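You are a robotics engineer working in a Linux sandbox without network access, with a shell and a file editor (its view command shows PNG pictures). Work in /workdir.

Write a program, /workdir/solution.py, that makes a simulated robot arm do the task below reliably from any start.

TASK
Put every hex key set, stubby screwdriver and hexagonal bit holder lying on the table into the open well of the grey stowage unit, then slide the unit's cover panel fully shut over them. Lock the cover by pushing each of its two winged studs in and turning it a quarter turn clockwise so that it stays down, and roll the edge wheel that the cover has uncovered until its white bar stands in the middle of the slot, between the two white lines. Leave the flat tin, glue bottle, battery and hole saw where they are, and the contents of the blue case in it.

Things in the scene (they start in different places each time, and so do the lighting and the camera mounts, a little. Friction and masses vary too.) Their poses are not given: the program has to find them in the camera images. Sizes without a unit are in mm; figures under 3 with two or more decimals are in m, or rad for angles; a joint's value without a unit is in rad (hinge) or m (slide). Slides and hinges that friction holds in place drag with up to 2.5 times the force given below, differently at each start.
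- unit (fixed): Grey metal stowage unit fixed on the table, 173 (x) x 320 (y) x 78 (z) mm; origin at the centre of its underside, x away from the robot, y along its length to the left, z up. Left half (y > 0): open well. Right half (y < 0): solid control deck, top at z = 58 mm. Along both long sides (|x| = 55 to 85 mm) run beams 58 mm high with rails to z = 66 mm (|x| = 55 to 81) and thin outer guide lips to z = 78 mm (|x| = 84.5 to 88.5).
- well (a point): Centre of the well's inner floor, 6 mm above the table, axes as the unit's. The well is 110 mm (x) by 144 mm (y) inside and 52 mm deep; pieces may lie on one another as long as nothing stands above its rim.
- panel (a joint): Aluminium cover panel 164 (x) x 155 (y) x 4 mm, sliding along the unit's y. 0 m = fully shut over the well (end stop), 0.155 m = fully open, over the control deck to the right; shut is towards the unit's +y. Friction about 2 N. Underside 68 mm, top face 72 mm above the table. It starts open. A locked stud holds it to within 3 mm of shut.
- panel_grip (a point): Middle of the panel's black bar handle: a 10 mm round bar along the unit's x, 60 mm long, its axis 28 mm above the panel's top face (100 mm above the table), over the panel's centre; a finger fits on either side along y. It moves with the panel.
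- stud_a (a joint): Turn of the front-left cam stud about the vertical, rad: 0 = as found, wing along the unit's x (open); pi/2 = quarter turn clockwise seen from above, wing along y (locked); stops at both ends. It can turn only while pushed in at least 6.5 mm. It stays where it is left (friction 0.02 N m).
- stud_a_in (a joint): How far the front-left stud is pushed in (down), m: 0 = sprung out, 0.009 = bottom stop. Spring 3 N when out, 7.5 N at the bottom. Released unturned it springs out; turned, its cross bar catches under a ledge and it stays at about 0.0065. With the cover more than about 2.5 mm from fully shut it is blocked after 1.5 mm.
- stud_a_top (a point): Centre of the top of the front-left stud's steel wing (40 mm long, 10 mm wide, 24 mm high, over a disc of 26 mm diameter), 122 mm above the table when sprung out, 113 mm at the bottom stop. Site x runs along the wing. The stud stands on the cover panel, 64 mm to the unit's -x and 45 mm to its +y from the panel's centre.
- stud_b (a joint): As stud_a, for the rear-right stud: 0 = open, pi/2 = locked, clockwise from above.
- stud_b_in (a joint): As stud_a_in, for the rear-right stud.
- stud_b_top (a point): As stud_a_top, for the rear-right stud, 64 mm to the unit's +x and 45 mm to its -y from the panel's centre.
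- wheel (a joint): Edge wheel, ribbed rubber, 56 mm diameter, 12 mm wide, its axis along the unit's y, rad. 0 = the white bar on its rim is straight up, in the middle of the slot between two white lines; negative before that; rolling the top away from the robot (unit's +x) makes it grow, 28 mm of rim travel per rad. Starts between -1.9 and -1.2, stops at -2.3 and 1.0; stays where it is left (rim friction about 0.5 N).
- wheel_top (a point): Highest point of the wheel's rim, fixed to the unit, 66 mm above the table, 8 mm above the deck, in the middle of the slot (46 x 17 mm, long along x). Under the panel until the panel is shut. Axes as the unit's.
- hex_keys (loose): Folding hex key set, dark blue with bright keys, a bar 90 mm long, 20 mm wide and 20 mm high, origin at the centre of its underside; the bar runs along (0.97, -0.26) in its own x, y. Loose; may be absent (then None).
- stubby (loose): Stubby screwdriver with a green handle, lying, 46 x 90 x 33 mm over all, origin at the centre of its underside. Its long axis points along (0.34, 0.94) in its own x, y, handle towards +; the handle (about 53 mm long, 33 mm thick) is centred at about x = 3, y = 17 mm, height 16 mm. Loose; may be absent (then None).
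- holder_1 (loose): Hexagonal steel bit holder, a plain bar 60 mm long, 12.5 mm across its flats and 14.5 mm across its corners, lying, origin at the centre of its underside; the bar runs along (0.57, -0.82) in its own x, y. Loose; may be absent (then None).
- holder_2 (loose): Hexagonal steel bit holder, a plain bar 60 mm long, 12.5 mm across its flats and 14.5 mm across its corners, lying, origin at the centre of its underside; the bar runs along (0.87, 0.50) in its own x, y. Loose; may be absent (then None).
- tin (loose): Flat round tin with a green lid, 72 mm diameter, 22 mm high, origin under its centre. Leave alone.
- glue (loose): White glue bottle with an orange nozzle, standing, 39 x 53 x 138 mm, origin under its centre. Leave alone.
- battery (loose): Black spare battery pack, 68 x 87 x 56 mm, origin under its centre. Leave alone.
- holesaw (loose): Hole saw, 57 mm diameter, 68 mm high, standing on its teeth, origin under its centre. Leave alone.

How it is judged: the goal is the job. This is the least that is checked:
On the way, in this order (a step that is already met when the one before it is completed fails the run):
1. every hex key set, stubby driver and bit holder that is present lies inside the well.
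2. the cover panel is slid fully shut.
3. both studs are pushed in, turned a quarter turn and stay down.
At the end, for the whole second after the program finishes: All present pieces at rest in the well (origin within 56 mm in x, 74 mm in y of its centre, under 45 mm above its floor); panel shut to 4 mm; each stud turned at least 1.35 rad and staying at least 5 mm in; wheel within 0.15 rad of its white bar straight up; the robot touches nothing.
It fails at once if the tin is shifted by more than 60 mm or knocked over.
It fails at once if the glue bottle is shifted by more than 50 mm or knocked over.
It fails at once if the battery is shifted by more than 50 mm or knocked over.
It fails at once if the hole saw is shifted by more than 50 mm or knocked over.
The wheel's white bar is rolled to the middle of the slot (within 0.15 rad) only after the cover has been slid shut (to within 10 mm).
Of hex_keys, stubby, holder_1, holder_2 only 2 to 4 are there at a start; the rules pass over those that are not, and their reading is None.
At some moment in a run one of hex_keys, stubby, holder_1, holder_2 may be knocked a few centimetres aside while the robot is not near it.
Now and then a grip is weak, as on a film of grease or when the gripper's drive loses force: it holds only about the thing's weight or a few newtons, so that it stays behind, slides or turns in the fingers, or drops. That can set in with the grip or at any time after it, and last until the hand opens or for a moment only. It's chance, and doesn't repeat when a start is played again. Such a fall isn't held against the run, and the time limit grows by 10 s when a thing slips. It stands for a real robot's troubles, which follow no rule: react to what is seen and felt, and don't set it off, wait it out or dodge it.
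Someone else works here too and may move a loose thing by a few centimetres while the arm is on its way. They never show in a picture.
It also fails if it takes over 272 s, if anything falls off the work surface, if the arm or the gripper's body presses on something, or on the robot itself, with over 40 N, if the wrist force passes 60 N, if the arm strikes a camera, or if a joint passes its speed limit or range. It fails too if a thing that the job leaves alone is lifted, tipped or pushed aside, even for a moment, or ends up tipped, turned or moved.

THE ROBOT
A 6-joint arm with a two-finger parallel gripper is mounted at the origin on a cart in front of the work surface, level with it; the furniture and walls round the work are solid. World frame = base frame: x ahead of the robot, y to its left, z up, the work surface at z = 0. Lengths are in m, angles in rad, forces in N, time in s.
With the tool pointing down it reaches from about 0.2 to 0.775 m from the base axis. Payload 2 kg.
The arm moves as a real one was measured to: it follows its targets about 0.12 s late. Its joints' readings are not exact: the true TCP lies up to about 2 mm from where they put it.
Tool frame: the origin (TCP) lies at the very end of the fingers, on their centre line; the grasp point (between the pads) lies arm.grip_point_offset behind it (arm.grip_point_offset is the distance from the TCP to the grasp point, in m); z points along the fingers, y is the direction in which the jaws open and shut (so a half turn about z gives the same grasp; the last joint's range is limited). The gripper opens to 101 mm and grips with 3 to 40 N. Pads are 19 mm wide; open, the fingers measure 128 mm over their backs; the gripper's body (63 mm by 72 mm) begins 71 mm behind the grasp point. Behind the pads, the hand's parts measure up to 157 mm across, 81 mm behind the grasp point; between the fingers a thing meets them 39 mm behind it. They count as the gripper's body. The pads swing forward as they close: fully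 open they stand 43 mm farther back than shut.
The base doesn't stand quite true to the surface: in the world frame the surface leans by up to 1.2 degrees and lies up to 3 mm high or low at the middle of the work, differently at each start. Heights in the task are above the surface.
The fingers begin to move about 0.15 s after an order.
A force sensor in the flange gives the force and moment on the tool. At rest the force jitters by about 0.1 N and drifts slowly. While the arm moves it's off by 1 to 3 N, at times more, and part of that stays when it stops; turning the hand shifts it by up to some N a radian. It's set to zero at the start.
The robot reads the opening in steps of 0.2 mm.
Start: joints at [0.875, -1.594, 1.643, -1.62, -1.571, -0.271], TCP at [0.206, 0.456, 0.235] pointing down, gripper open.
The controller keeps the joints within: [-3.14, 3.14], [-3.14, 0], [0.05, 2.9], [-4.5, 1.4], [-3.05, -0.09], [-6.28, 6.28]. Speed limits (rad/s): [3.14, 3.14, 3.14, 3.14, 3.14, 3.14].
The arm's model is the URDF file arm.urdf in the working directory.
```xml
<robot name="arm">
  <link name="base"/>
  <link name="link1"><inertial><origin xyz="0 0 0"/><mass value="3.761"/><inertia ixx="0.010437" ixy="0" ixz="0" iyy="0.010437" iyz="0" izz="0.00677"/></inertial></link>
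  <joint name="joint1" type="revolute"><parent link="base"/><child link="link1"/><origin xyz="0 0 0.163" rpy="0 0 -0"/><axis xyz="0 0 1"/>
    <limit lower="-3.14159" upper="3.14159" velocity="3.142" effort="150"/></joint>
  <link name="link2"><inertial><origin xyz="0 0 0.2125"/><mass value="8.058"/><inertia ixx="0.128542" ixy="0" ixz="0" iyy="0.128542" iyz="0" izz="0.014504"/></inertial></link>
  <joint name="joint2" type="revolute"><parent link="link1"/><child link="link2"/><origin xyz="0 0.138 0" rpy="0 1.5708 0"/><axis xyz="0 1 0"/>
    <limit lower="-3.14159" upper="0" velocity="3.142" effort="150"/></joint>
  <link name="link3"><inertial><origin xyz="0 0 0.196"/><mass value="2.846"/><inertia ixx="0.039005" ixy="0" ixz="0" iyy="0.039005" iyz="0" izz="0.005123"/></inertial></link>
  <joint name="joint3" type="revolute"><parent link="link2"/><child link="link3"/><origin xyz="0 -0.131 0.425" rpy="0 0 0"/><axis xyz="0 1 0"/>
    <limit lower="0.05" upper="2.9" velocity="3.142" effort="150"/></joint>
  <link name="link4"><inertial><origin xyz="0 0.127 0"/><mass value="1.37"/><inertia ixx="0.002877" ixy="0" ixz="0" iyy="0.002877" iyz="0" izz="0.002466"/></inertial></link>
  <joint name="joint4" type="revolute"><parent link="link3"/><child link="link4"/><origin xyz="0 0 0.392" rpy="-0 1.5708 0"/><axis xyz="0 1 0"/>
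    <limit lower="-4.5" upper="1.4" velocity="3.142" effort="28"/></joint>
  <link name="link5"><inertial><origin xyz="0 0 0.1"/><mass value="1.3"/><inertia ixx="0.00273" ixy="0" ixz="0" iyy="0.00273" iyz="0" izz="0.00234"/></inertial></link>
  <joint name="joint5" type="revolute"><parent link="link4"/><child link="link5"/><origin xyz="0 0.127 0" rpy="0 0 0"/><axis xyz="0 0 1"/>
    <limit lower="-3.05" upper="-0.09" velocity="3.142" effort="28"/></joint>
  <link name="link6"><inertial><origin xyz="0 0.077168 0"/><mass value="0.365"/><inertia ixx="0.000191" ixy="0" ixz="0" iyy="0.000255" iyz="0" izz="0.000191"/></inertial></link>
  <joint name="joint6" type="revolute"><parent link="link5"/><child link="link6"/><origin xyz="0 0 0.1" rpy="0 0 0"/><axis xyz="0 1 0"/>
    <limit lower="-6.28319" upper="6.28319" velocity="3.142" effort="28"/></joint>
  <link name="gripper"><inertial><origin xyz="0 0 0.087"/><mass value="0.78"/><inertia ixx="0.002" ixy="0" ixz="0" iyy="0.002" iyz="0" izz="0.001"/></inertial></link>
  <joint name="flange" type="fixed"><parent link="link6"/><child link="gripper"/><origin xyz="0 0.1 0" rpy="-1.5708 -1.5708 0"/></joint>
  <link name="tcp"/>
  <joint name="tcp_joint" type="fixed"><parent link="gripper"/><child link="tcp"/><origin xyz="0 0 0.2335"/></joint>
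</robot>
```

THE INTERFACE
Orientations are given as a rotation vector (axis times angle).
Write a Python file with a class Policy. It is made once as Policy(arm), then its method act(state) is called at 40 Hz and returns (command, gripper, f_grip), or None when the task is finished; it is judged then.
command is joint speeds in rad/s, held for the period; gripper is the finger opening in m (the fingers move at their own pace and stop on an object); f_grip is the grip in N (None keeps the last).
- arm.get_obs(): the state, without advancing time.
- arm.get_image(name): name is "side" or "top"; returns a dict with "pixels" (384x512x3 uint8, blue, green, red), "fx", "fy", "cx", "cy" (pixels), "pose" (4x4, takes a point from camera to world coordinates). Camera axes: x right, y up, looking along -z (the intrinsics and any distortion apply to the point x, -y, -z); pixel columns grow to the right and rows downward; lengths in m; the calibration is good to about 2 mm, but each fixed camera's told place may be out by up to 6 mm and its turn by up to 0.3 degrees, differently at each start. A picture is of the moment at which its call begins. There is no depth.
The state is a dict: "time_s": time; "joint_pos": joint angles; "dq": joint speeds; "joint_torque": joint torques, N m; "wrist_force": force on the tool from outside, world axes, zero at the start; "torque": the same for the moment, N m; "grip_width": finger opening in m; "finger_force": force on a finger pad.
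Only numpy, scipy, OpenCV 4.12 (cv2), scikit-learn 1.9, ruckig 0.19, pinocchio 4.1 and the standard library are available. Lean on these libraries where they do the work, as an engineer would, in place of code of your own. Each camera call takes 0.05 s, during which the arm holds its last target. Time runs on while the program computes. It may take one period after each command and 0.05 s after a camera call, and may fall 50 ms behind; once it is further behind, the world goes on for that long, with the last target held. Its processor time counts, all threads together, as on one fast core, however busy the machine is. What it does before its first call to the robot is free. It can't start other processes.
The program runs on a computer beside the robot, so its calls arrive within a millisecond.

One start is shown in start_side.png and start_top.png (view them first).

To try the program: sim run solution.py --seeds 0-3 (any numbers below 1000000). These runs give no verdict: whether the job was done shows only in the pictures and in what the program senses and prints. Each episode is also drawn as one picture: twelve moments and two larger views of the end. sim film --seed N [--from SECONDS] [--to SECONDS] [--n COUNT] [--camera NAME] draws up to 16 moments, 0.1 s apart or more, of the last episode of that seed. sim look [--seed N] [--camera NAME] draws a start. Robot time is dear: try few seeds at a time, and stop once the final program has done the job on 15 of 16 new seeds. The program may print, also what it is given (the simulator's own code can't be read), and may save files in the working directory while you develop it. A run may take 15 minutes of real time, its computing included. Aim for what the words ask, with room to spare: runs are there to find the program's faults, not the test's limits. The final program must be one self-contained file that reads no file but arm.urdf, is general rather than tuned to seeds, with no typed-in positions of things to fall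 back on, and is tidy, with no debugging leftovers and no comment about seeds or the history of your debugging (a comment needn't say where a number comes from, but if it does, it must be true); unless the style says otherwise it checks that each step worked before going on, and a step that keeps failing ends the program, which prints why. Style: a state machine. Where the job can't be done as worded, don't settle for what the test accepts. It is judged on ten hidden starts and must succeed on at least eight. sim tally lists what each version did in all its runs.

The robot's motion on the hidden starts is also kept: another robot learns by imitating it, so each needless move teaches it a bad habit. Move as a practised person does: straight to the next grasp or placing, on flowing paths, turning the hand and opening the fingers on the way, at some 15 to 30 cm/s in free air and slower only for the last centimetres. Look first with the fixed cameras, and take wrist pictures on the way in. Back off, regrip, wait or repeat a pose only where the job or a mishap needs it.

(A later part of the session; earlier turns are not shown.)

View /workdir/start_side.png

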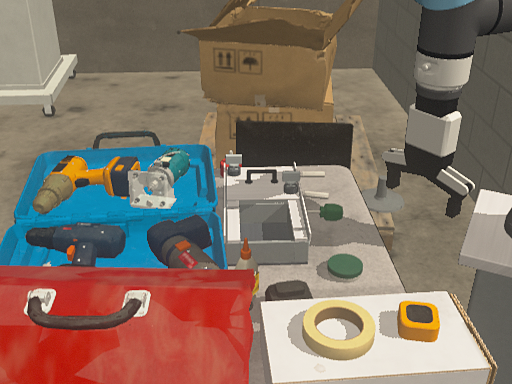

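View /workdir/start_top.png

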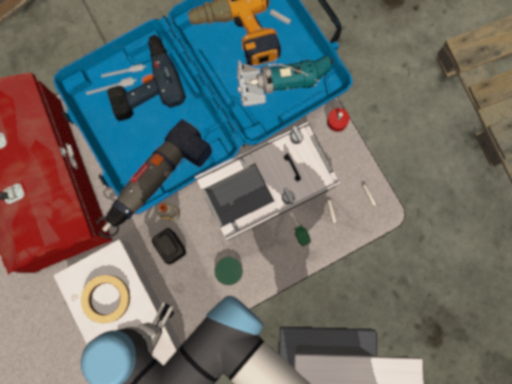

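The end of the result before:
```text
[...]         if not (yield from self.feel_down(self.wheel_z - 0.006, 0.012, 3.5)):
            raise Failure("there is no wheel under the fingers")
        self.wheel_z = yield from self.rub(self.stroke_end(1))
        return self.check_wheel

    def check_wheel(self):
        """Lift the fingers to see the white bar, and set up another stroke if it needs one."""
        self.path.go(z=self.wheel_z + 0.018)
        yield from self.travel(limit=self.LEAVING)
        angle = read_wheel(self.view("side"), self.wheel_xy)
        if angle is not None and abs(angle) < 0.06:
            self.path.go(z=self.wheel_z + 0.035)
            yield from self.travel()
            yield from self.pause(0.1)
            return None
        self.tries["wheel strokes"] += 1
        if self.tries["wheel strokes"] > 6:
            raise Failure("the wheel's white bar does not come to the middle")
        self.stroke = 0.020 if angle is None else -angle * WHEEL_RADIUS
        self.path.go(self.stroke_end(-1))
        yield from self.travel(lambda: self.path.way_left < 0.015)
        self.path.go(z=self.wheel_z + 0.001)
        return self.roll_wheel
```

```bash
cd /workdir && sim run solution.py --seeds 100-103
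```

View /workdir/pics/film_48_24.png

```text
seed 100: ran (52.23 s, 0.4 s of it while the program computed)
  peaks (forces smoothed over 0.04 s; joint_speed as a share of its limit): {'wrist_N': 15.83, 'joint_speed': 0.23}; upsets: ['holder_2 knocked at 10.2 s']
  printed:
    20.3 s: the hand bumped into something in state carry
    31.5 s: a piece still lies on the table
    32.0 s: there is no room for the fingers beside a piece
    41.4 s: there is no room for the fingers beside a piece
    Giving up at 50.9 s: there is no room for the fingers beside a piece (3 times)
seed 101: ran (33.22 s, 0.44 s of it while the program computed)
  peaks (forces smoothed over 0.04 s; joint_speed as a share of its limit): {'wrist_N': 18.72, 'joint_speed': 0.55}; upsets: ['hex_keys knocked at 29.5 s']
seed 102: ran (30.27 s, 0.42 s of it while the program computed)
  peaks (forces smoothed over 0.04 s; joint_speed as a share of its limit): {'wrist_N': 12.95, 'joint_speed': 0.2}; upsets: ['holder_2 knocked at 10.5 s']
  printed:
    7.7 s: there is no room for the fingers beside a piece
    18.3 s: there is no room for the fingers beside a piece
    Giving up at 29.0 s: there is no room for the fingers beside a piece (3 times)
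seed 103: ran (33.5 s, 0.33 s of it while the program computed)
  peaks (forces smoothed over 0.04 s; joint_speed as a share of its limit): {'wrist_N': 17.86, 'joint_speed': 0.55}; upsets: ['holder_1 knocked at 29.3 s']
seed 100 drawn, picture: /workdir/pics/film_52_100.png
seed 101 drawn, picture: /workdir/pics/film_52_101.png
seed 102 drawn, picture: /workdir/pics/film_52_102.png
seed 103 drawn, picture: /workdir/pics/film_52_103.png
4 run
```

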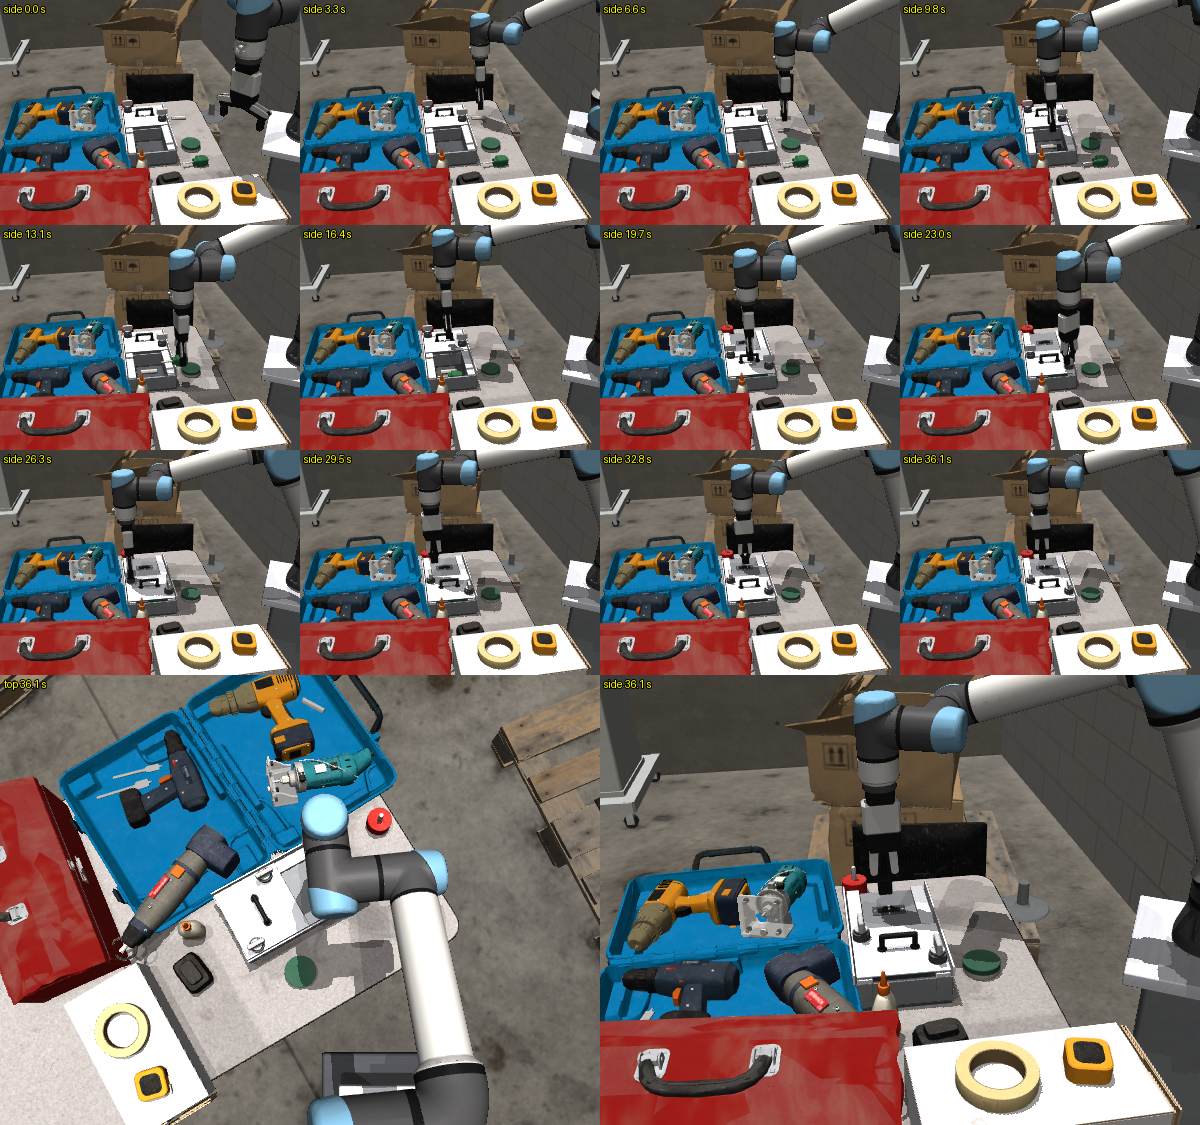

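View /workdir/pics/film_52_100.png

View /workdir/pics/film_52_102.png

```bash
cd /workdir && cat src/a_head.py src/d_motion.py; cat src/z_dev.py
```

```bash
cd /workdir && cat src/b_vision.py
```

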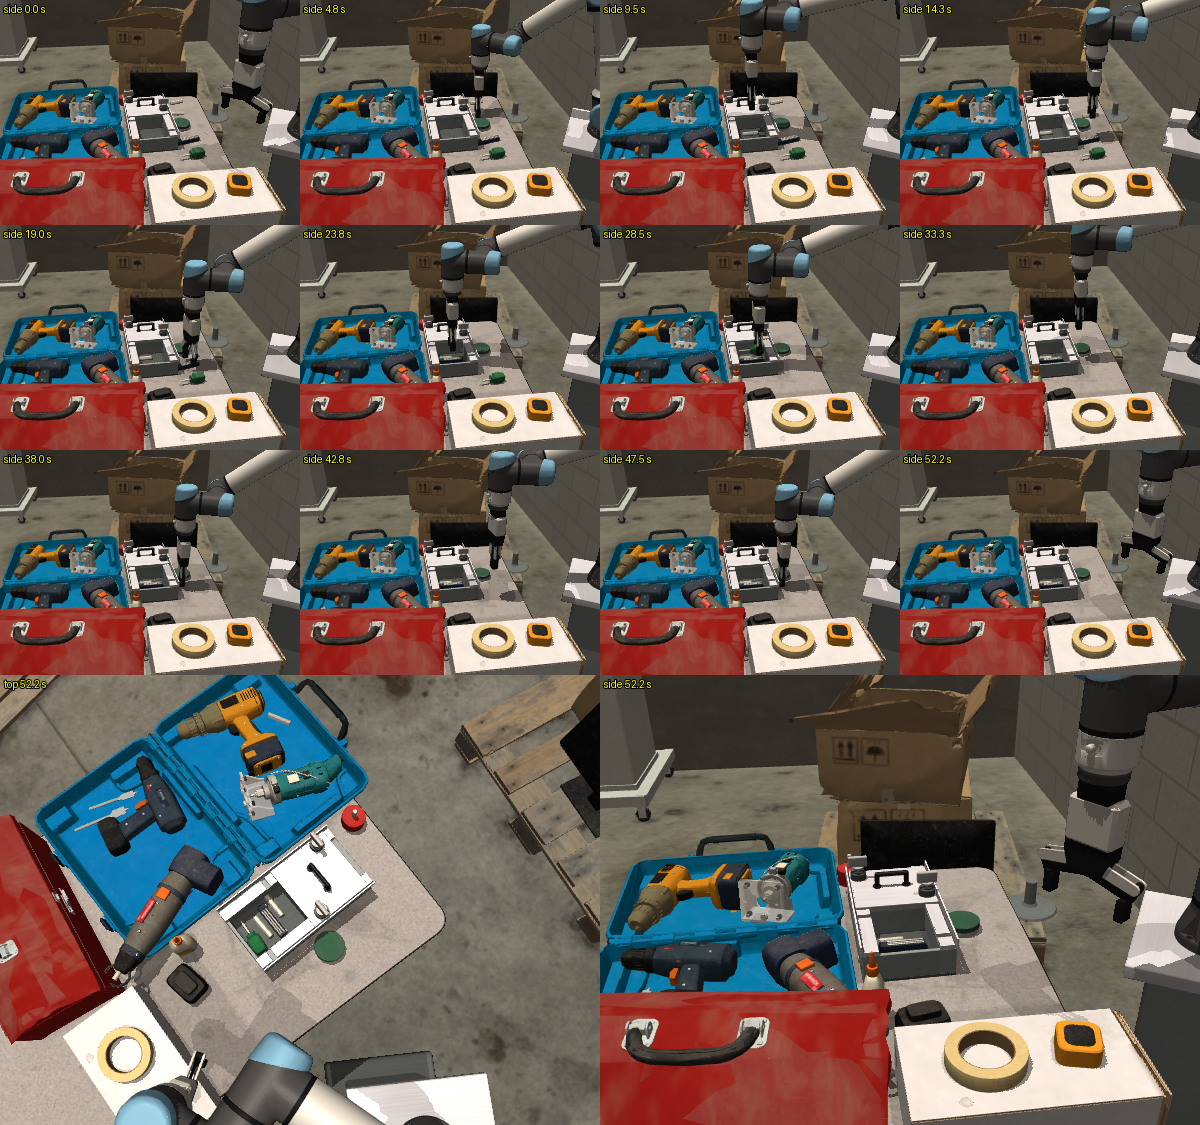

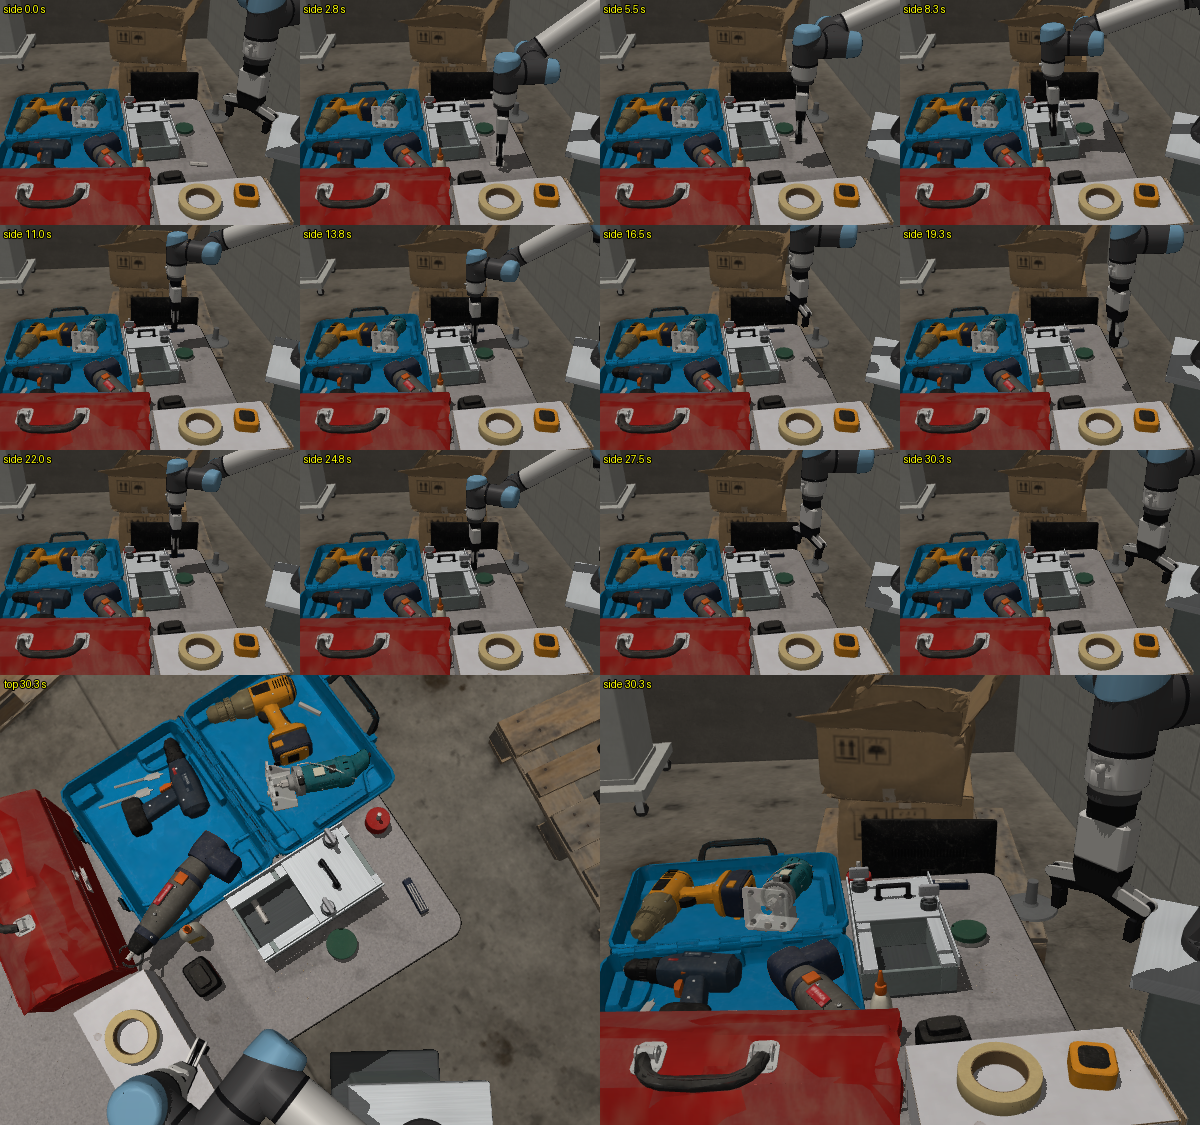

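```text
"""Stow the loose tools in the unit's well, shut and lock its cover, and centre its edge wheel.

A state machine (class Policy) drives the arm from two fixed cameras and the force sensors.
Poses are (x, y, z, yaw) in the unit's frame with the tool pointing down; at yaw 0 the jaws open
along the unit's y. Lengths are in m, angles in rad, forces in N.
"""
from collections import Counter
from dataclasses import dataclass, replace
from itertools import product

import cv2
import numpy as np
import pinocchio as pin
import ruckig
from scipy import fft
from scipy.ndimage import gaussian_filter1d, map_coordinates
from scipy.optimize import least_squares
from scipy.spatial.transform import Rotation

DT = 0.025

# The unit, in its own frame.
UNIT_HALF = np.array([0.0885, 0.160])
LIP_Z, PANEL_Z, DECK_Z, FLOOR_Z = 0.078, 0.072, 0.058, 0.006
WELL_Y, WELL_HALF, WELL_DEPTH = 0.080, np.array([0.055, 0.072]), 0.052
PANEL_TRAVEL = 0.155
HANDLE_Z = 0.100
STUDS = (np.array([-0.064, 0.045]), np.array([0.064, -0.045]))  # from the panel's centre
STUD_TOP_Z, STUD_DISC_Z, STUD_TRAVEL = 0.122, 0.098, 0.009
WHEEL_TOP_Z, WHEEL_RADIUS = 0.066, 0.028

GRIPPER_BODY_HALF = np.array([0.0315, 0.036])


@dataclass(frozen=True)
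class Shape:
    """A loose thing, measured from the point where it is gripped, x along its length."""
    back: float
    front: float
    width: float
    height: float
    tip_z: float  # height of the fingertips above its underside when it is gripped


SHAPES = {
    "tin": Shape(0.036, 0.036, 0.072, 0.022, 0.0),
    "stubby": Shape(0.027, 0.063, 0.033, 0.033, 0.008),
    "hex keys": Shape(0.045, 0.045, 0.020, 0.020, 0.006),
    "holder": Shape(0.030, 0.030, 0.014, 0.013, 0.0025),
}
STOWING_ORDER = ("holder", "hex keys", "stubby")  # low ones first: the fingers then clear them


@dataclass(eq=False)
class Thing:
    kind: str
    xy: np.ndarray
    angle: float
    surveyed: tuple = ()  # itself as both cameras last placed it, and as the side camera alone did then


class Failure(Exception):
    """The job cannot go on; the message says why."""


def wrap(angle, period=2 * np.pi):
    return (angle + period / 2) % period - period / 2


def heading(angle):
    return np.array([np.cos(angle), np.sin(angle)])


def ramp(value, low, high):
    return np.clip((value - low) / (high - low), 0.0, 1.0)


def transform(xyz, yaw_pitch_roll):
    matrix = np.eye(4)
    matrix[:3, :3] = Rotation.from_euler("ZYX", yaw_pitch_roll).as_matrix()
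    matrix[:3, 3] = xyz
    return matrix


def box(xs, ys, zs):
    return np.array([(x, y, z) for x in xs for y in ys for z in zs])


def peak_offset(before, peak, after):
    """Where a parabola through three samples peaks, in samples from the middle one."""
    curvature = before - 2 * peak + after
    return float(np.clip((before - after) / (2 * curvature), -0.5, 0.5)) if curvature < 0 else 0.0


def finger_setback(width):
    """How far the fingertips stand behind the TCP at an opening (they swing on 55 mm links)."""
    link, shut = 0.055, 0.0576
    return link * (np.sqrt(1 - shut ** 2) - np.sqrt(1 - (shut + width / (2 * link)) ** 2))


def finger_reach(width, above_tips):
    """Half the hand's size along the jaws, at a height above the fingertips."""
    return width / 2 + np.interp(above_tips, (0.030, 0.040, 0.050), (0.014, 0.019, 0.027))


class Path:
    """The commanded pose: a sum of smooth, straight legs that blend where they overlap in time."""

    YAW_RADIUS = 0.15  # a turn takes as long as a shift of this much per radian

    def __init__(self, pose):
        self.pose = pose
        self.legs = []  # each holds the steps it still has to make
        self.generator = ruckig.Ruckig(1)

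    @property
    def goal(self):
        return self.pose + sum(leg.sum(axis=0) for leg in self.legs)

    @property
    def time_left(self):
        return DT * max(map(len, self.legs), default=0)

    @property
    def way_left(self):
        return np.linalg.norm((self.goal - self.pose)[:2])

    def go(self, xy=None, z=None, yaw=None, speed=0.25):
        """Start a leg from the present goal to a new one."""
        start = self.goal
        change = np.r_[start[:2] if xy is None else xy, start[2] if z is None else z,
                       start[3] if yaw is None else yaw] - start
        length = max(np.linalg.norm(change[:3]), self.YAW_RADIUS * abs(change[3]))
        if length < 1e-5:
            return
        request, profile = ruckig.InputParameter(1), ruckig.Trajectory(1)
        request.current_position, request.target_position = [0.0], [length]
        request.max_velocity, request.max_acceleration, request.max_jerk = [speed], [0.9], [7.0]
        self.generator.calculate(request, profile)
        times = np.linspace(0, profile.duration, int(profile.duration / DT) + 2)
        self.legs.append(np.outer(np.diff([profile.at_time(t)[0][0] for t in times]), change / length))

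    def shift(self, x=0.0, y=0.0, z=0.0):
        self.pose = self.pose + (x, y, z, 0.0)

    def stop_at(self, pose):
        self.pose, self.legs = np.array(pose), []

    def advance(self):
        self.pose = self.pose + sum(leg[0] for leg in self.legs)
        self.legs = [leg[1:] for leg in self.legs if len(leg) > 1]
        return self.pose


class Estimate:
    """A Kalman filter for quantities that measurements depend on linearly."""

    def __init__(self, spreads):
        self.values = np.zeros(len(spreads))
        self.covariance = np.diag(np.square(spreads))

    def update(self, rows, measured, noise):
        rows = np.atleast_2d(rows)
        spread = rows @ self.covariance @ rows.T + noise ** 2 * np.eye(len(rows))
        gain = self.covariance @ rows.T @ np.linalg.inv(spread)
        self.values = self.values + gain @ (measured - rows @ self.values)
        self.covariance = self.covariance - gain @ rows @ self.covariance


class ForceBias(Estimate):
    """What the force sensor reads in free air: a drifting part, and one that turns with the hand."""

    def __init__(self, start_yaw):
        super().__init__([0.3, 0.3, 0.3, 8.0, 8.0, 1.0])
        self.start_yaw = start_yaw

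    def rows(self, yaw):
        cos, sin = heading(yaw - self.start_yaw)
        return np.hstack([np.eye(3), [[cos - 1, -sin, 0], [sin, cos - 1, 0], [0, 0, yaw - self.start_yaw]]])

    def at(self, yaw):
        return self.rows(yaw) @ self.values

    def learn(self, yaw, force):
        self.covariance += np.diag([1, 1, 1, 0, 0, 0]) * 0.03 ** 2
        self.update(self.rows(yaw), force, 1.5)


class Surface(Estimate):
    """The table's height in the level frame: a leaning plane, learnt from touches."""

    def __init__(self, height, normal):
        """Start from the height and the lean that the cameras see."""
        super().__init__([0.0026, 0.007, 0.007])
        self.values[:] = height, -normal[0], -normal[1]

    def height(self, xy):
        return self.values @ (1, *xy)

    def doubt(self, xy):
        """How far the true height can plausibly be from the estimate."""
        row = np.array([1, *xy])
        return 2.8 * np.sqrt(row @ self.covariance @ row)

    def learn(self, xy, height):
        self.update((1, *xy), height, 0.0006)


# ------------------------------------------------------------------------------------------------
# Choosing grasps and places
# ------------------------------------------------------------------------------------------------

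AMPLE_ROOM = 0.012
DRAG = np.array([-0.035, 0.0])


@dataclass
class Grasp:
    xy: np.ndarray
    yaw: float
    opening: float
    middle: float  # where the piece's middle is along the hand's x
    room: float  # least distance from the hand to anything else

    @property
    def tight(self):
        return self.room < 0.008


def distance_to_segment(points, a, b):
    along = np.clip((points - a) @ (b - a) / max((b - a) @ (b - a), 1e-12), 0, 1)
    return np.linalg.norm(points - a - along[..., None] * (b - a), axis=-1)


def distance_to_rectangle(points, half_size):
    """Negative inside."""
    beyond = abs(points) - half_size
    return np.linalg.norm(np.maximum(beyond, 0), axis=-1) + np.minimum(beyond.max(axis=-1), 0)


def distance_to_unit(points):
    return distance_to_rectangle(points, UNIT_HALF)


def distance_to_thing(points, thing):
    shape = SHAPES[thing.kind]
    radius, axis = shape.width / 2, heading(thing.angle)
    ends = thing.xy - (shape.back - radius) * axis, thing.xy + (shape.front - radius) * axis
    return distance_to_segment(points, *ends) - radius


def hand_room(xy, yaw, opening, others, panel_y):
    """The least distance from the hand, down at the table, to the unit, its near stud and other things."""
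    axes = np.array([heading(yaw), heading(yaw + np.pi / 2)])
    pad, knuckle = finger_reach(opening, 0), finger_reach(opening, LIP_Z)
    fingers = xy + box((-0.01, 0, 0.01), (-pad, -opening / 2, opening / 2, pad), (0,))[:, :2] @ axes
    knuckles = xy + box((-0.016, 0.016), np.linspace(-knuckle, knuckle, 7), (0,))[:, :2] @ axes
    wing_end = STUDS[0] + (-0.020, panel_y)
    return min(AMPLE_ROOM, distance_to_unit(knuckles).min(),
               distance_to_rectangle(axes @ (wing_end - xy), GRIPPER_BODY_HALF),
               *(distance_to_thing(fingers, other).min() for other in others))


def choose_grasp(piece, others, panel_y):
    """Across the piece's middle with the jaws well open, unless that leaves the hand too little room."""
    shape, piece_yaw = SHAPES[piece.kind], wrap(piece.angle, np.pi)
    middle = (shape.front - shape.back) / 2 * np.sign(np.cos(piece.angle - piece_yaw))
    offsets = np.array([0, -1, 1, -2, 2, -3, 3]) / 3 * (0.016 if piece.kind == "stubby" else 0.028)
    finger_gaps = ((0.015, 0.015), (0.009, 0.009), (0.005, 0.014), (0.014, 0.005), (0.005, 0.005))
    options = []
    for along, gaps, skew in product(offsets, finger_gaps, (0.0, -0.12, 0.12)):
        yaw, opening = piece_yaw + skew, shape.width + sum(gaps)
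        xy = piece.xy + along * heading(piece_yaw) + (gaps[1] - gaps[0]) / 2 * heading(yaw + np.pi / 2)
        grasp = Grasp(xy, yaw, opening, middle - along, hand_room(xy, yaw, opening, others, panel_y))
        if grasp.room == AMPLE_ROOM and not options:
            return grasp
        merit = grasp.room - 0.25 * abs(along) - 0.015 * abs(skew) + 0.25 * min(gaps) + 0.1 * sum(gaps)
        options.append((merit, grasp))
    return max(options, key=lambda option: option[0])[1]


def choose_drag(piece, others, panel_y):
    """Where closed fingertips can press on a piece to draw it by DRAG out from the unit, or None."""
    shape, options = SHAPES[piece.kind], []
    for along, aside in product((-0.7, 0.0, 0.7), np.linspace(0, shape.width / 2 + 0.005, 5)):
        xy = piece.xy + along * shape.back * heading(piece.angle) - (aside, 0)
        swept = np.linspace(piece.xy + (1 - abs(along)) * DRAG, xy + DRAG, 5)
        room = min(*(hand_room(point, 0.0, 0.0, others, panel_y) for point in (xy, xy + DRAG)),
                   *(distance_to_thing(swept, other).min() - shape.width for other in others))
        if room > 0.003:
            options.append((room - 0.6 * aside + 0.2 * distance_to_unit(xy), xy))
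    return max(options, key=lambda option: option[0])[1] if options else None


def release_opening(kind):
    return SHAPES[kind].width + 0.008


def lane_distance(lane, other_lane):
    """A piece that fell into the well has no lane and may lie under any."""
    return 0.0 if other_lane is None else abs(lane - other_lane)


def release_height(kind, lane, stowed):
    """How high over the well's floor a piece must be let go, `lane` to the left of the well's middle,
    for the hand to clear the walls and the stowed pieces: a list of (kind, lane)."""
    shape, opening = SHAPES[kind], release_opening(kind)
    height = 0.0
    for other, other_lane in stowed:
        gap = lane_distance(lane, other_lane) - SHAPES[other].width / 2
        if gap < shape.width / 2 + 0.002:
            height = max(height, SHAPES[other].height)
        elif gap < finger_reach(opening, 0) + 0.010:
            height = max(height, SHAPES[other].height - shape.tip_z)
    for side, rim in ((1, DECK_Z - FLOOR_Z), (-1, PANEL_Z - FLOOR_Z)):
        room = WELL_HALF[1] - side * lane - 0.008
        while height < rim and finger_reach(opening, rim - height - shape.tip_z) > room:
            height += 0.002
    return height


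def choose_lane(kinds, stowed):
    """The lane for the first of the pieces still to stow that lets all of them be set down lowest."""
    def overlap(kind, lane, layout):
        return sum(max(0, (SHAPES[kind].width + SHAPES[other].width) / 2 + 0.006 - lane_distance(lane, other_lane))
                   for other, other_lane in layout)

    plans = [(0.0, list(stowed))]
    for kind in kinds:
        plans = [(cost + release_height(kind, lane, layout) + overlap(kind, lane, layout) - 0.01 * abs(lane),
                  layout + [(kind, lane)]) for cost, layout in plans for lane in np.arange(-0.030, 0.031, 0.005)]
        plans = sorted(plans, key=lambda plan: plan[0])[:10]
    return plans[0][1][len(stowed)][1]




import pickle, time as _t
_P=Policy
ANG=[]
_rw=read_wheel
def read_wheel(*a):
    r=_rw(*a); ANG.append(r and round(r,3)); return r
class _Arm:
    def __init__(s,arm,own): s.a=arm; s.o=own
    def get_obs(s): return s.a.get_obs()
    def get_image(s,n):
        st=s.a.get_obs(); im=s.a.get_image(n); s.o.ims.append((n,s.o.tag,st,im)); return im
class Policy(_P):
    def __init__(s,arm):
        s.ims=[]; s.log=[]; s.tag=''; s.ev=[]
        super().__init__(_Arm(arm,s))
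        for n in 'locate approach grasp carry release search back_off reach_cover shut_cover lock_stud roll_wheel lower drag_clear change_lane find_dropped sweep_rim reopen_cover reach_stud press_stud turn_stud reach_wheel check_wheel'.split():
            if hasattr(s,n): setattr(s,n,s._w(n,getattr(s,n)))
    def _w(s,n,f):
        def g(*a):
            s.tag=n; s.ev.append(f"{n}@{s.state['time_s']:.1f}"); return (yield from f(*a))
        g.__name__=n; return g
    def act(s,st):
        t=_t.process_time()
        try: r=super().act(st)
        except Exception:
            import traceback; print(traceback.format_exc()); r=None
        if r is not None: r=inject(s,r)
        if s.path: s.log.append((s.tag,st['time_s'],s.path.pose.copy(),s.pose,s.force,st['grip_width'],st['finger_force'],s.opening,st['torque'],_t.process_time()-t))
        if r is None or st['time_s']>200 or (STOP and s.tag=='back_off'):
            r=None
            i=int(abs(s.ims[0][3]['pose'][0,3])*1e7)%100000
            np.set_printoptions(precision=1,suppress=True)
            print('id',i,'err',s.unit_error*1e3,'plane',s.surface.values*1e3,'wheel',None if s.wheel_xy is None else s.wheel_xy*1e3,'stowed',[(k[:3],l and round(l*1e3)) for k,l in s.stowed])
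            pk={}
            for l in s.log: pk[l[0]]=max(pk.get(l[0],0),round(float(np.linalg.norm(l[4]))))
            print('peaks',{k:v for k,v in pk.items() if v>8},'vis',s.unit[2,3]*1e3//.1/10,-(s.kinematics.frame.rotation.T@s.unit[:3,2])[:2]*1e3,'angles',ANG)
            pickle.dump(dict(log=s.log,ims=s.ims,unit=s.unit,shifts=s.shifts,frame=s.kinematics.frame.homogeneous,ev=s.ev,wheel=s.wheel_xy),open(f'data/r{i}.pkl','wb'))
        return r

import os
exec(open('inject.py').read())
```

```text
# ------------------------------------------------------------------------------------------------
# Seeing
# ------------------------------------------------------------------------------------------------

class View:
    """One picture, addressed in the coordinates of `frame`; `shift` corrects it, in pixels."""

    def __init__(self, image, frame=np.eye(4), shift=(0.0, 0.0)):
        self.pixels = image["pixels"]
        self.focal = image["fx"]
        intrinsics = np.array([[image["fx"], 0, image["cx"] + shift[0]],
                               [0, image["fy"], image["cy"] + shift[1]], [0, 0, 1]])
        to_camera = np.linalg.inv(image["pose"]) @ frame
        self.matrix = intrinsics @ np.diag([1.0, -1.0, -1.0]) @ to_camera[:3]
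        self.eye = np.linalg.inv(to_camera)[:3, 3]
        self.visible = np.ones(self.pixels.shape[:2], np.uint8)

    def project(self, points):
        image_points = points @ self.matrix[:, :3].T + self.matrix[:, 3]
        return image_points[..., :2] / image_points[..., 2:]

    def sample(self, layer, pixels):
        return map_coordinates(layer, [pixels[..., 1], pixels[..., 0]], order=1, output=float)

    def plan(self, layer, corner, z, size, step):
        """A layer resampled on the plane at height z; rows run along x and columns along y."""
        grid = np.array([[0, step, corner[0]], [step, 0, corner[1]], [0, 0, z], [0, 0, 1]])
        return cv2.warpPerspective(layer, self.matrix @ grid, size[::-1],
                                   flags=cv2.INTER_LINEAR | cv2.WARP_INVERSE_MAP)

    def confine(self, points):
        """Mark as unseen all that is not behind the points' convex hull."""
        inside = np.zeros_like(self.visible)
        cv2.fillConvexPoly(inside, cv2.convexHull(np.round(self.project(points)).astype(np.int32)), 1)
        self.visible &= inside

    def hide(self, points, radius):
        """Mark as unseen what lies behind the points' convex hull, grown by a radius."""
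        hull = cv2.convexHull(np.round(self.project(points)).astype(np.int32))
        distance = np.linalg.norm(points - self.eye, axis=1).min()
        cv2.fillConvexPoly(self.visible, hull, 0)
        cv2.polylines(self.visible, [hull], True, 0, int(2 * radius * self.focal / distance) + 1)


# Straight features of the open unit, in mm: the two ends, the way to the bright side (None for a
# dark line), whether it moves with the panel, and the cameras that show it.
UNIT_EDGES = (
    ((-55, 14, 66), (-55, 114, 66), (-1, 0, 0), False, ("top", "side")),
    ((55, 46, 60), (55, 150, 60), (1, 0, 0), False, ("top",)),
    ((55, 46, 66), (55, 150, 66), (1, 0, 0), False, ("side",)),
    ((88.5, -90, 78), (88.5, 150, 78), (-1, 0, 0), False, ("top", "side")),
    ((-88.5, -150, 75), (-88.5, 150, 75), (1, 0, 0), False, ("top",)),
    ((-78, 160, 66), (-59, 160, 66), (0, -1, 0), False, ("top", "side")),
    ((59, 160, 66), (78, 160, 66), (0, -1, 0), False, ("top", "side")),
    ((-78, 125, 66), (-59, 125, 66), None, False, ("top", "side")),
    ((59, 35, 66), (78, 35, 66), None, False, ("top", "side")),
    ((-48, 77.5, 69), (48, 77.5, 69), (0, -1, 0), True, ("top", "side")),
    ((-45, -77.5, 72), (30, -77.5, 72), (0, 1, 0), True, ("top",)),
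    ((-18, 0, 100), (18, 0, 100), None, True, ("top", "side")),
    ((-30, 0, 79), (-30, 0, 94), None, True, ("side",)),
    ((30, 0, 79), (30, 0, 94), None, True, ("side",)),
)
ACROSS = np.arange(-16, 16.1, 0.25)  # pixels sampled across an edge
BLOOM = {"top": 0.25, "side": 0.05}  # pixels by which bright faces spread past their edges


def find_unit_roughly(image):
    """The unit's (x, y, yaw), from the bright frame round its dark well and the black handle."""
    step, corner, size, half = 0.004, np.array([-0.34, -0.44]), (171, 221), np.array([20, 38])
    x, y = (np.mgrid[-half[0]:half[0] + 1, -half[1]:half[1] + 1] * step)
    well = (abs(x) < WELL_HALF[0]) & (y > WELL_Y - WELL_HALF[1])
    handle = (abs(x) < 0.033) & (abs(y - WELL_Y + PANEL_TRAVEL) < 0.007)
    template = cv2.GaussianBlur((~(well | handle)).astype(np.float32), (0, 0), 1)
    whiteness = image["pixels"].min(axis=2).astype(np.float32)
    matches = []
    for yaw in np.radians(np.arange(-72, 73, 3)):
        frame = transform((0.5, 0, 0), (yaw, 0, 0))  # the middle of the arm's reach
        plan = View(image, frame).plan(whiteness, corner, PANEL_Z, size, step)
        _, score, _, cell = cv2.minMaxLoc(cv2.matchTemplate(plan, template, cv2.TM_CCOEFF_NORMED))
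        xy = frame[:2] @ np.r_[corner + (cell[::-1] + half) * step, 0, 1]
        matches.append((score, *xy, yaw))
    score, *pose = max(matches)
    if score < 0.6:
        raise Failure("the open unit is not in the top camera's picture")
    return pose


def edge_profiles(view, camera, panel_y):
    """Cut UNIT_EDGES into pieces and measure how much each looks like itself when moved ACROSS.

    Returns their midpoints, panel flags, normals in the picture, places along those and responses.
    """
    grey = view.pixels.mean(axis=2)
    pieces = []
    for start, end, bright, on_panel, cameras in UNIT_EDGES:
        if camera not in cameras:
            continue
        start, end = np.array(start) / 1000, np.array(end) / 1000
        lift = np.array([0, panel_y * on_panel, 0])
        knots = np.linspace(start, end, max(1, round(np.linalg.norm(end - start) / 0.018)) + 1)
        for a, b in zip(knots, knots[1:]):
            line = view.project(np.linspace(a, b, 8) + lift)
            along = line[-1] - line[0]
            normal = np.array([-along[1], along[0]]) / np.linalg.norm(along)
            if bright:
                normal *= np.sign(normal @ (view.project(a + lift + np.array(bright) / 1000) - line[0]))
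            profile = view.sample(grey, line[:, None] + ACROSS[:, None] * normal).mean(axis=0)
            response = (4 * gaussian_filter1d(profile, 2.5, order=1) if bright
                        else 32 * gaussian_filter1d(profile, 5, order=2))
            place = normal @ line.mean(axis=0) + (BLOOM[camera] if bright else 0.0)
            pieces.append(((a + b) / 2, on_panel, normal, place, response))
    return [np.array(column) for column in zip(*pieces)]


def measure_edges(view, camera, panel_y, reach):
    """Find the one shift, within `reach` pixels, that suits all edges, then each edge near it.

    Returns the found pieces' midpoints, panel flags, normals and measured places.
    """
    points, on_panel, normals, places, responses = edge_profiles(view, camera, panel_y)
    shifts = np.mgrid[-reach:reach + 0.1:0.5, -reach:reach + 0.1:0.5].reshape(2, -1)
    cells = np.round((normals @ shifts - ACROSS[0]) / 0.25).astype(int)
    agreement = np.take_along_axis(np.clip(responses, -20, 40), cells, axis=1).sum(axis=0)
    good = np.zeros(len(points), bool)
    for n, (response, cell) in enumerate(zip(responses, cells[:, agreement.argmax()])):
        k = cell - 7 + np.argmax(response[cell - 7:cell + 8])
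        good[n] = abs(k - cell) < 7 and response[k] > 6
        places[n] += ACROSS[k] + 0.25 * peak_offset(*response[k - 1:k + 2])
    if good.sum() < 15:
        raise Failure(f"too few of the unit's edges show in the {camera} camera")
    return points[good], on_panel[good], normals[good], places[good]


def find_unit(images):
    """Fit the unit's pose, the panel's place and a pixel shift for each camera to both pictures."""
    x, y, yaw = find_unit_roughly(images["top"])
    prior = np.array([x, y, 0, yaw, 0, 0, WELL_Y - PANEL_TRAVEL + 0.004, 0, 0, 0, 0])
    spread = np.array([1, 1, 0.0025, 1, 0.008, 0.008, 0.003, 1.2, 1.2, 1.2, 1.2])

    def unpack(p):
        return transform(p[:3], p[3:6]), p[6], {"top": p[7:9], "side": p[9:11]}

    def residuals(p, edges):
        frame, panel_y, shifts = unpack(p)
        errors = []
        for camera, (points, on_panel, normals, places) in edges.items():
            pixels = View(images[camera], frame, shifts[camera]).project(
                points + np.outer(on_panel, (0, panel_y, 0)))
            errors.extend(((pixels * normals).sum(axis=1) - places) / 0.4)
        softened = np.sign(errors) * np.sqrt(2 * np.log1p(np.square(errors) / 2))
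        return np.r_[softened, (p - prior) / spread]

    fit = prior
    for reaches in ({"top": 3}, {"top": 1, "side": 9}, {"top": 1, "side": 1}):
        frame, panel_y, shifts = unpack(fit)
        edges = {camera: measure_edges(View(images[camera], frame, shifts[camera]), camera, panel_y, reach)
                 for camera, reach in reaches.items()}
        fit = least_squares(residuals, fit, args=(edges,), method="lm", x_scale=np.minimum(spread, 0.01),
                            ftol=1e-5).x
    return unpack(fit)


def body_points(kind):
    """Points whose convex hull is a thing's main body."""
    shape = SHAPES[kind]
    circle = heading(np.arange(12) * np.pi / 6).T
    if kind == "tin":
        return np.array([(*point, z) for point in circle * shape.back for z in (0.010, shape.height)])
    if kind == "hex keys":
        return box((-shape.back, shape.back), (-shape.width / 2, shape.width / 2), (0, shape.height))
    sections = ((-shape.back, 1.0), (shape.back, 1.0))
    if kind == "stubby":
        sections = ((-0.025, 0.8), (-0.019, 1.0), (0.014, 1.0), (shape.back, 0.6))
        circle = np.sign(circle) * abs(circle) ** 0.45  # the handle is a rounded square
    return np.array([(x, y * girth * shape.width / 2, (1 + z * girth) * shape.height / 2)
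                     for x, girth in sections for y, z in circle])


def shaft_points():
    """Points whose convex hull is the stubby screwdriver's shaft."""
    shape = SHAPES["stubby"]
    return box((shape.back + 0.004, shape.front), (-0.0035, 0.0035), (0.015, 0.022))


def placed(points, xy, angle, z=0.0):
    return points @ Rotation.from_euler("z", angle).as_matrix().T + (*xy, z)


def hide_thing(view, thing):
    footing = body_points(thing.kind) * (1, 1, 0)
    parts = [np.vstack([body_points(thing.kind), footing]) if thing.kind == "tin" else body_points(thing.kind)]
    for points in parts + [shaft_points()] * (thing.kind == "stubby"):
        view.hide(placed(points, thing.xy, thing.angle), 0.006)


def find_table(view):
    """Corners of the table's part in front of the unit, from its near edge and its right end."""
    step, corner = 0.002, np.array([-0.36, -0.42])
    log = cv2.log(view.pixels[..., 2].astype(np.float32) + 5)
    plan = cv2.GaussianBlur(view.plan(log, corner, 0, (200, 340), step), (0, 0), 1.5)

    def edge(axis, places, span):
        """(place, slope) of the line along which the plan brightens most steadily."""
        rise = np.clip(np.gradient(plan, axis=axis), -0.03, 0.03)
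        place, slope, along = np.meshgrid(places, np.arange(-0.16, 0.161, 0.01), span, indexing="ij")
        points = np.array([place + slope * along, along])[::1 - 2 * axis]
        score = map_coordinates(rise, (points - corner[:, None, None, None]) / step, order=1).mean(axis=2)
        best = np.unravel_index(score.argmax(), score.shape)
        return place[best][0], slope[best][0]

    near_x, near_slope = edge(0, np.arange(-0.33, -0.19, step), np.linspace(-0.2, 0.12, 30))
    end_y, end_slope = edge(1, np.arange(-0.39, -0.20, step), np.linspace(-0.2, -0.02, 20))
    left, back = end_y + 0.56, -0.04
    right = end_y + end_slope * near_x
    return np.array([(near_x + near_slope * left, left), (near_x + near_slope * right, right),
                     (back, end_y + end_slope * back), (back, left)])


def table_colours(view):
    """Per pixel, from 0 to 1: how green, how blue and how like bare steel it is against the table.

    The ratios of the colour channels are used, because shadows hardly change them.
    """
    log = cv2.GaussianBlur(cv2.log(view.pixels.astype(np.float32) + 5), (0, 0), 0.7)
    blue, green, red = cv2.split(log)
    strip = view.project(box(np.linspace(-0.22, -0.12, 12), np.linspace(-0.2, 0.2, 30), (0,)))
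    strip = strip[view.sample(view.visible, strip) > 0.99]
    if len(strip) < 30:
        return None
    over_red, over_blue = green - red, green - blue
    over_red -= np.median(view.sample(over_red, strip))
    over_blue -= np.median(view.sample(over_blue, strip))
    lit = ramp(green, 3.3, 3.8)  # black has no reliable colour
    is_green = ramp(over_red, 0.08, 0.30) * ramp(over_blue, 0.0, 0.06)
    is_blue = ramp(-over_blue, 0.06, 0.20) * (over_red > 0)
    tint = cv2.magnitude(np.maximum(over_red, 0), over_blue)
    glint = cv2.morphologyEx(green, cv2.MORPH_TOPHAT, np.ones((9, 9), np.uint8))
    is_steel = ramp(tint / 0.018 + np.minimum(glint / 0.2, 0.7), 0.4, 1.2) * lit
    return {"green": is_green, "blue": is_blue, "steel": is_steel * (1 - ramp(tint, 0.10, 0.16)),
            "steel or blue": np.maximum(is_blue, is_steel) * (1 - is_green)}


class Finder:
    """Finds lying things by sliding their silhouettes over plans made from the pictures."""

    STEP, SIZE = 0.0025, (128, 256)
    WEIGHT = {"top": 1.0, "side": 0.6}
    # For each kind, the colours it shows: (colour, filter that collects it, weight).
    CUES = {"tin": (("green", "outline", 1.0),),
            "stubby": (("green", "outline", 1.0), ("steel", "shaft", 0.3)),
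            "hex keys": (("steel or blue", "outline", 0.95), ("blue", "body", 0.7)),
            "holder": (("steel", "outline", 1.0),)}

    def __init__(self, views, outline):
        """Search the table within an outline."""
        self.corner = (outline.min(axis=0) + outline.max(axis=0) - np.array(self.SIZE) * self.STEP) / 2
        self.cells = self.corner + np.moveaxis(np.indices(self.SIZE), 0, -1) * self.STEP
        self.area = np.vstack([np.c_[outline, np.full(len(outline), z)] for z in (0, 0.035)])
        inside = np.zeros(self.SIZE, np.uint8)
        cv2.fillConvexPoly(inside, np.round((outline - self.corner) / self.STEP)[:, ::-1].astype(np.int32), 1)
        self.outside = (1 - cv2.erode(inside, np.ones((9, 9), np.uint8))).astype(np.float32)
        self.angles = {kind: np.radians(np.arange(0, span, 10)) for kind, span in
                       (("tin", 10), ("stubby", 360), ("hex keys", 180), ("holder", 180))}
        self.eyes = {camera: view.eye for camera, view in views.items()}
        self.filters = {}
        for camera, kind in product(views, SHAPES):
            self.make_filters(camera, kind, outline.mean(axis=0))

    def make_filters(self, camera, kind, xy):
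        """Spectra, for every angle, of a thing's silhouette near xy, of a band round it and of its shaft."""
        slant = (xy - self.eyes[camera][:2]) / self.eyes[camera][2]

        def silhouette(points, angle):
            points = placed(points, (0, 0), angle, -SHAPES[kind].height / 2)
            cells = (points[:, :2] + np.outer(points[:, 2], slant)) / self.STEP + 32
            canvas = np.zeros((256, 256), np.uint8)
            cv2.fillConvexPoly(canvas, cv2.convexHull(np.round(cells[:, ::-1] * 4 + 1.5).astype(np.int32)), 255)
            return cv2.resize(canvas, (64, 64), interpolation=cv2.INTER_AREA).astype(np.float32)

        def spectra(masks):
            padded = np.zeros((len(masks), *self.SIZE), np.float32)
            padded[:, :64, :64] = masks / masks.sum(axis=(1, 2), keepdims=True)
            return fft.rfft2(np.roll(padded, (-32, -32), axis=(1, 2))).conj()

        angles = self.angles[kind]
        bodies = np.array([silhouette(body_points(kind), angle) for angle in angles])
        bands = np.array([cv2.dilate(body, np.ones((7, 7), np.uint8)) - body for body in bodies])
        filters = {"body": spectra(bodies)}
        filters["outline"] = 2 * filters["body"] - spectra(bands)
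        if kind == "stubby":
            filters["shaft"] = spectra(np.array([silhouette(shaft_points(), angle) for angle in angles]))
        self.filters[camera, kind] = filters

    def plan_spectrum(self, view, layer, kind):
        plan = view.plan(layer, self.corner, SHAPES[kind].height / 2, self.SIZE, self.STEP).astype(np.float32)
        return fft.rfft2(plan)

    def shows(self, thing, view):
        """The share of a thing's length that the view would show."""
        shape = SHAPES[thing.kind]
        spine = box(np.linspace(-shape.back, shape.back, 9), (0,), (shape.height / 2,))
        return view.sample(view.visible, view.project(placed(spine, thing.xy, thing.angle))).mean()

    def match(self, kind, views, colours, near=None, radius=np.inf):
        """The best match as (thing, quality, share seen), favouring a thing's last known pose.

        Quality runs from -1 (bare background) to 1 (a perfect silhouette).
        """
        score, seen = 0, 0
        for camera, view in views.items():
            filters, visible = self.filters[camera, kind], view.visible.astype(np.float32)
            weight = np.float32(self.WEIGHT[camera])
            seen = seen + filters["body"] * (weight * self.plan_spectrum(view, visible, kind))
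            for colour, part, share in self.CUES[kind]:
                spectrum = self.plan_spectrum(view, colours[camera][colour] * visible, kind)
                score = score + filters[part] * (np.float32(share) * weight * spectrum)
        score = fft.irfft2(score - seen, self.SIZE)
        angles = self.angles[kind]
        liking = score - 9 * self.outside
        if near is not None:
            distance = np.linalg.norm(self.cells - near.xy, axis=-1).astype(np.float32)
            turn = abs(wrap(angles - near.angle, len(angles) * np.radians(10))).astype(np.float32)
            liking -= 0.5 * distance + 9 * (distance > radius) + 0.02 * turn[:, None, None]
            liking[turn < 0.2] += 0.07 * (distance < 0.007)  # it has moved only if that fits clearly better
        a, i, j = np.unravel_index(np.argmax(liking), score.shape)
        around = np.arange(-1, 2)
        xy = self.cells[i, j] + self.STEP * np.array([
            peak_offset(*score[a, :, j].take(i + around, mode="wrap")),
            peak_offset(*score[a, i].take(j + around, mode="wrap"))])
        angle = angles[a] + np.radians(10) * peak_offset(*score[:, i, j].take(a + around, mode="wrap"))
        share = float(fft.irfft2(seen[a], self.SIZE)[i, j])
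        return Thing(kind, xy, wrap(angle)), float(score[a, i, j]) / max(share, 0.1), share


def find_wheel(view):
    """The wheel's (x, y): the middle of the dark bezel on the uncovered deck, or None."""
    step, corner, size, half = 0.0005, np.array([-0.054, -0.156]), (217, 301), np.array([80, 50])
    x, y = np.mgrid[-half[0]:half[0] + 1, -half[1]:half[1] + 1] * step
    bezel = (abs(x) < 0.033) & (abs(y) < 0.0175)
    template = cv2.GaussianBlur((~bezel).astype(np.float32), (0, 0), 4)
    plan = view.plan(view.pixels[..., 1].astype(np.float32), corner, DECK_Z + 0.001, size, step)
    _, score, _, cell = cv2.minMaxLoc(cv2.matchTemplate(plan, template, cv2.TM_CCOEFF_NORMED))
    return corner + (cell[::-1] + half) * step if score > 0.4 else None


def bright_mark(view, lines, places, contrast):
    """The place of the brightest of some lines of points, or None if none stands out."""
    profile = view.sample(view.pixels[..., 2], view.project(lines)).mean(axis=1)
    profile -= np.median(profile)
    k = profile.argmax()
    if profile[k] < contrast:
        return None
    weights = np.maximum(profile - 0.3 * profile[k], 0) * (abs(places - places[k]) < 0.005)
    return float(weights @ places / weights.sum())


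def read_wheel(view, wheel_xy):
    """The white bar's angle from the white lines, or None while the bar is under the deck."""
    xs = np.arange(-0.007, 0.0071, 0.0005)
    bezel = np.array([box((x,), (0.011, 0.0125, 0.014), (DECK_Z + 0.001,)) for x in xs]) + (*wheel_xy, 0)
    line_x = bright_mark(view, bezel, xs, 15) or 0.0
    angles = np.arange(-0.72, 0.721, 0.02)
    rim = np.array([box((WHEEL_RADIUS * np.sin(angle),), np.linspace(0.001, 0.005, 5),
                        (WHEEL_RADIUS * (np.cos(angle) - 1),)) for angle in angles])
    # The line is only a pixel wide, so its reading is averaged with the bezel's.
    arc = bright_mark(view, rim + (wheel_xy[0] + 0.6 * line_x, wheel_xy[1], WHEEL_TOP_Z), WHEEL_RADIUS * angles, 25)
    return None if arc is None else arc / WHEEL_RADIUS


def well_holds(view, first_view, kind, holders):
    """Whether a piece of this kind has appeared in the well, where that many holders should now lie."""
    step = 0.002
    opening = box(*(np.arange(-half, half, step) for half in WELL_HALF), (DECK_Z,)) + (0, WELL_Y, 0)
    now, before = (np.array([v.sample(v.pixels[..., channel], v.project(opening)) for channel in range(3)])
                   for v in (view, first_view))
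    changed = abs(now - before).max(axis=0) > 22
    blue, green, red = np.log((now + 5) / (before + 5))[:, changed]
    if kind == "stubby":
        return np.sum((green > red + 0.25) & (green > blue + 0.05)) * step ** 2 > 400e-6
    if kind == "hex keys" and np.sum(blue > np.maximum(green, red) + 0.08) * step ** 2 > 60e-6:
        return True
    least = holders - 0.6 if kind == "holder" else 1.2 * holders + 1  # in holders' areas
    return changed.sum() * step ** 2 > least * 2 * SHAPES["holder"].back * SHAPES["holder"].width


def differs(match, thing):
    """Whether the side camera's match is further from a known pose than that camera's own error."""
    return abs(match.xy - thing.xy).max() > 0.009 or abs(wrap(match.angle - thing.angle, np.pi)) > 0.3


def hide_unit(view, panel_y):
    view.hide(box((-UNIT_HALF[0], UNIT_HALF[0]), (-UNIT_HALF[1], UNIT_HALF[1]), (0, LIP_Z)), 0.004)
    for stud in STUDS:
        hide_stud(view, stud + (0, panel_y))


def hide_stud(view, xy):
    view.hide(placed(box((-0.02, 0.02), (-0.015, 0.015), (PANEL_Z, STUD_TOP_Z)), xy, 0), 0.003)
```

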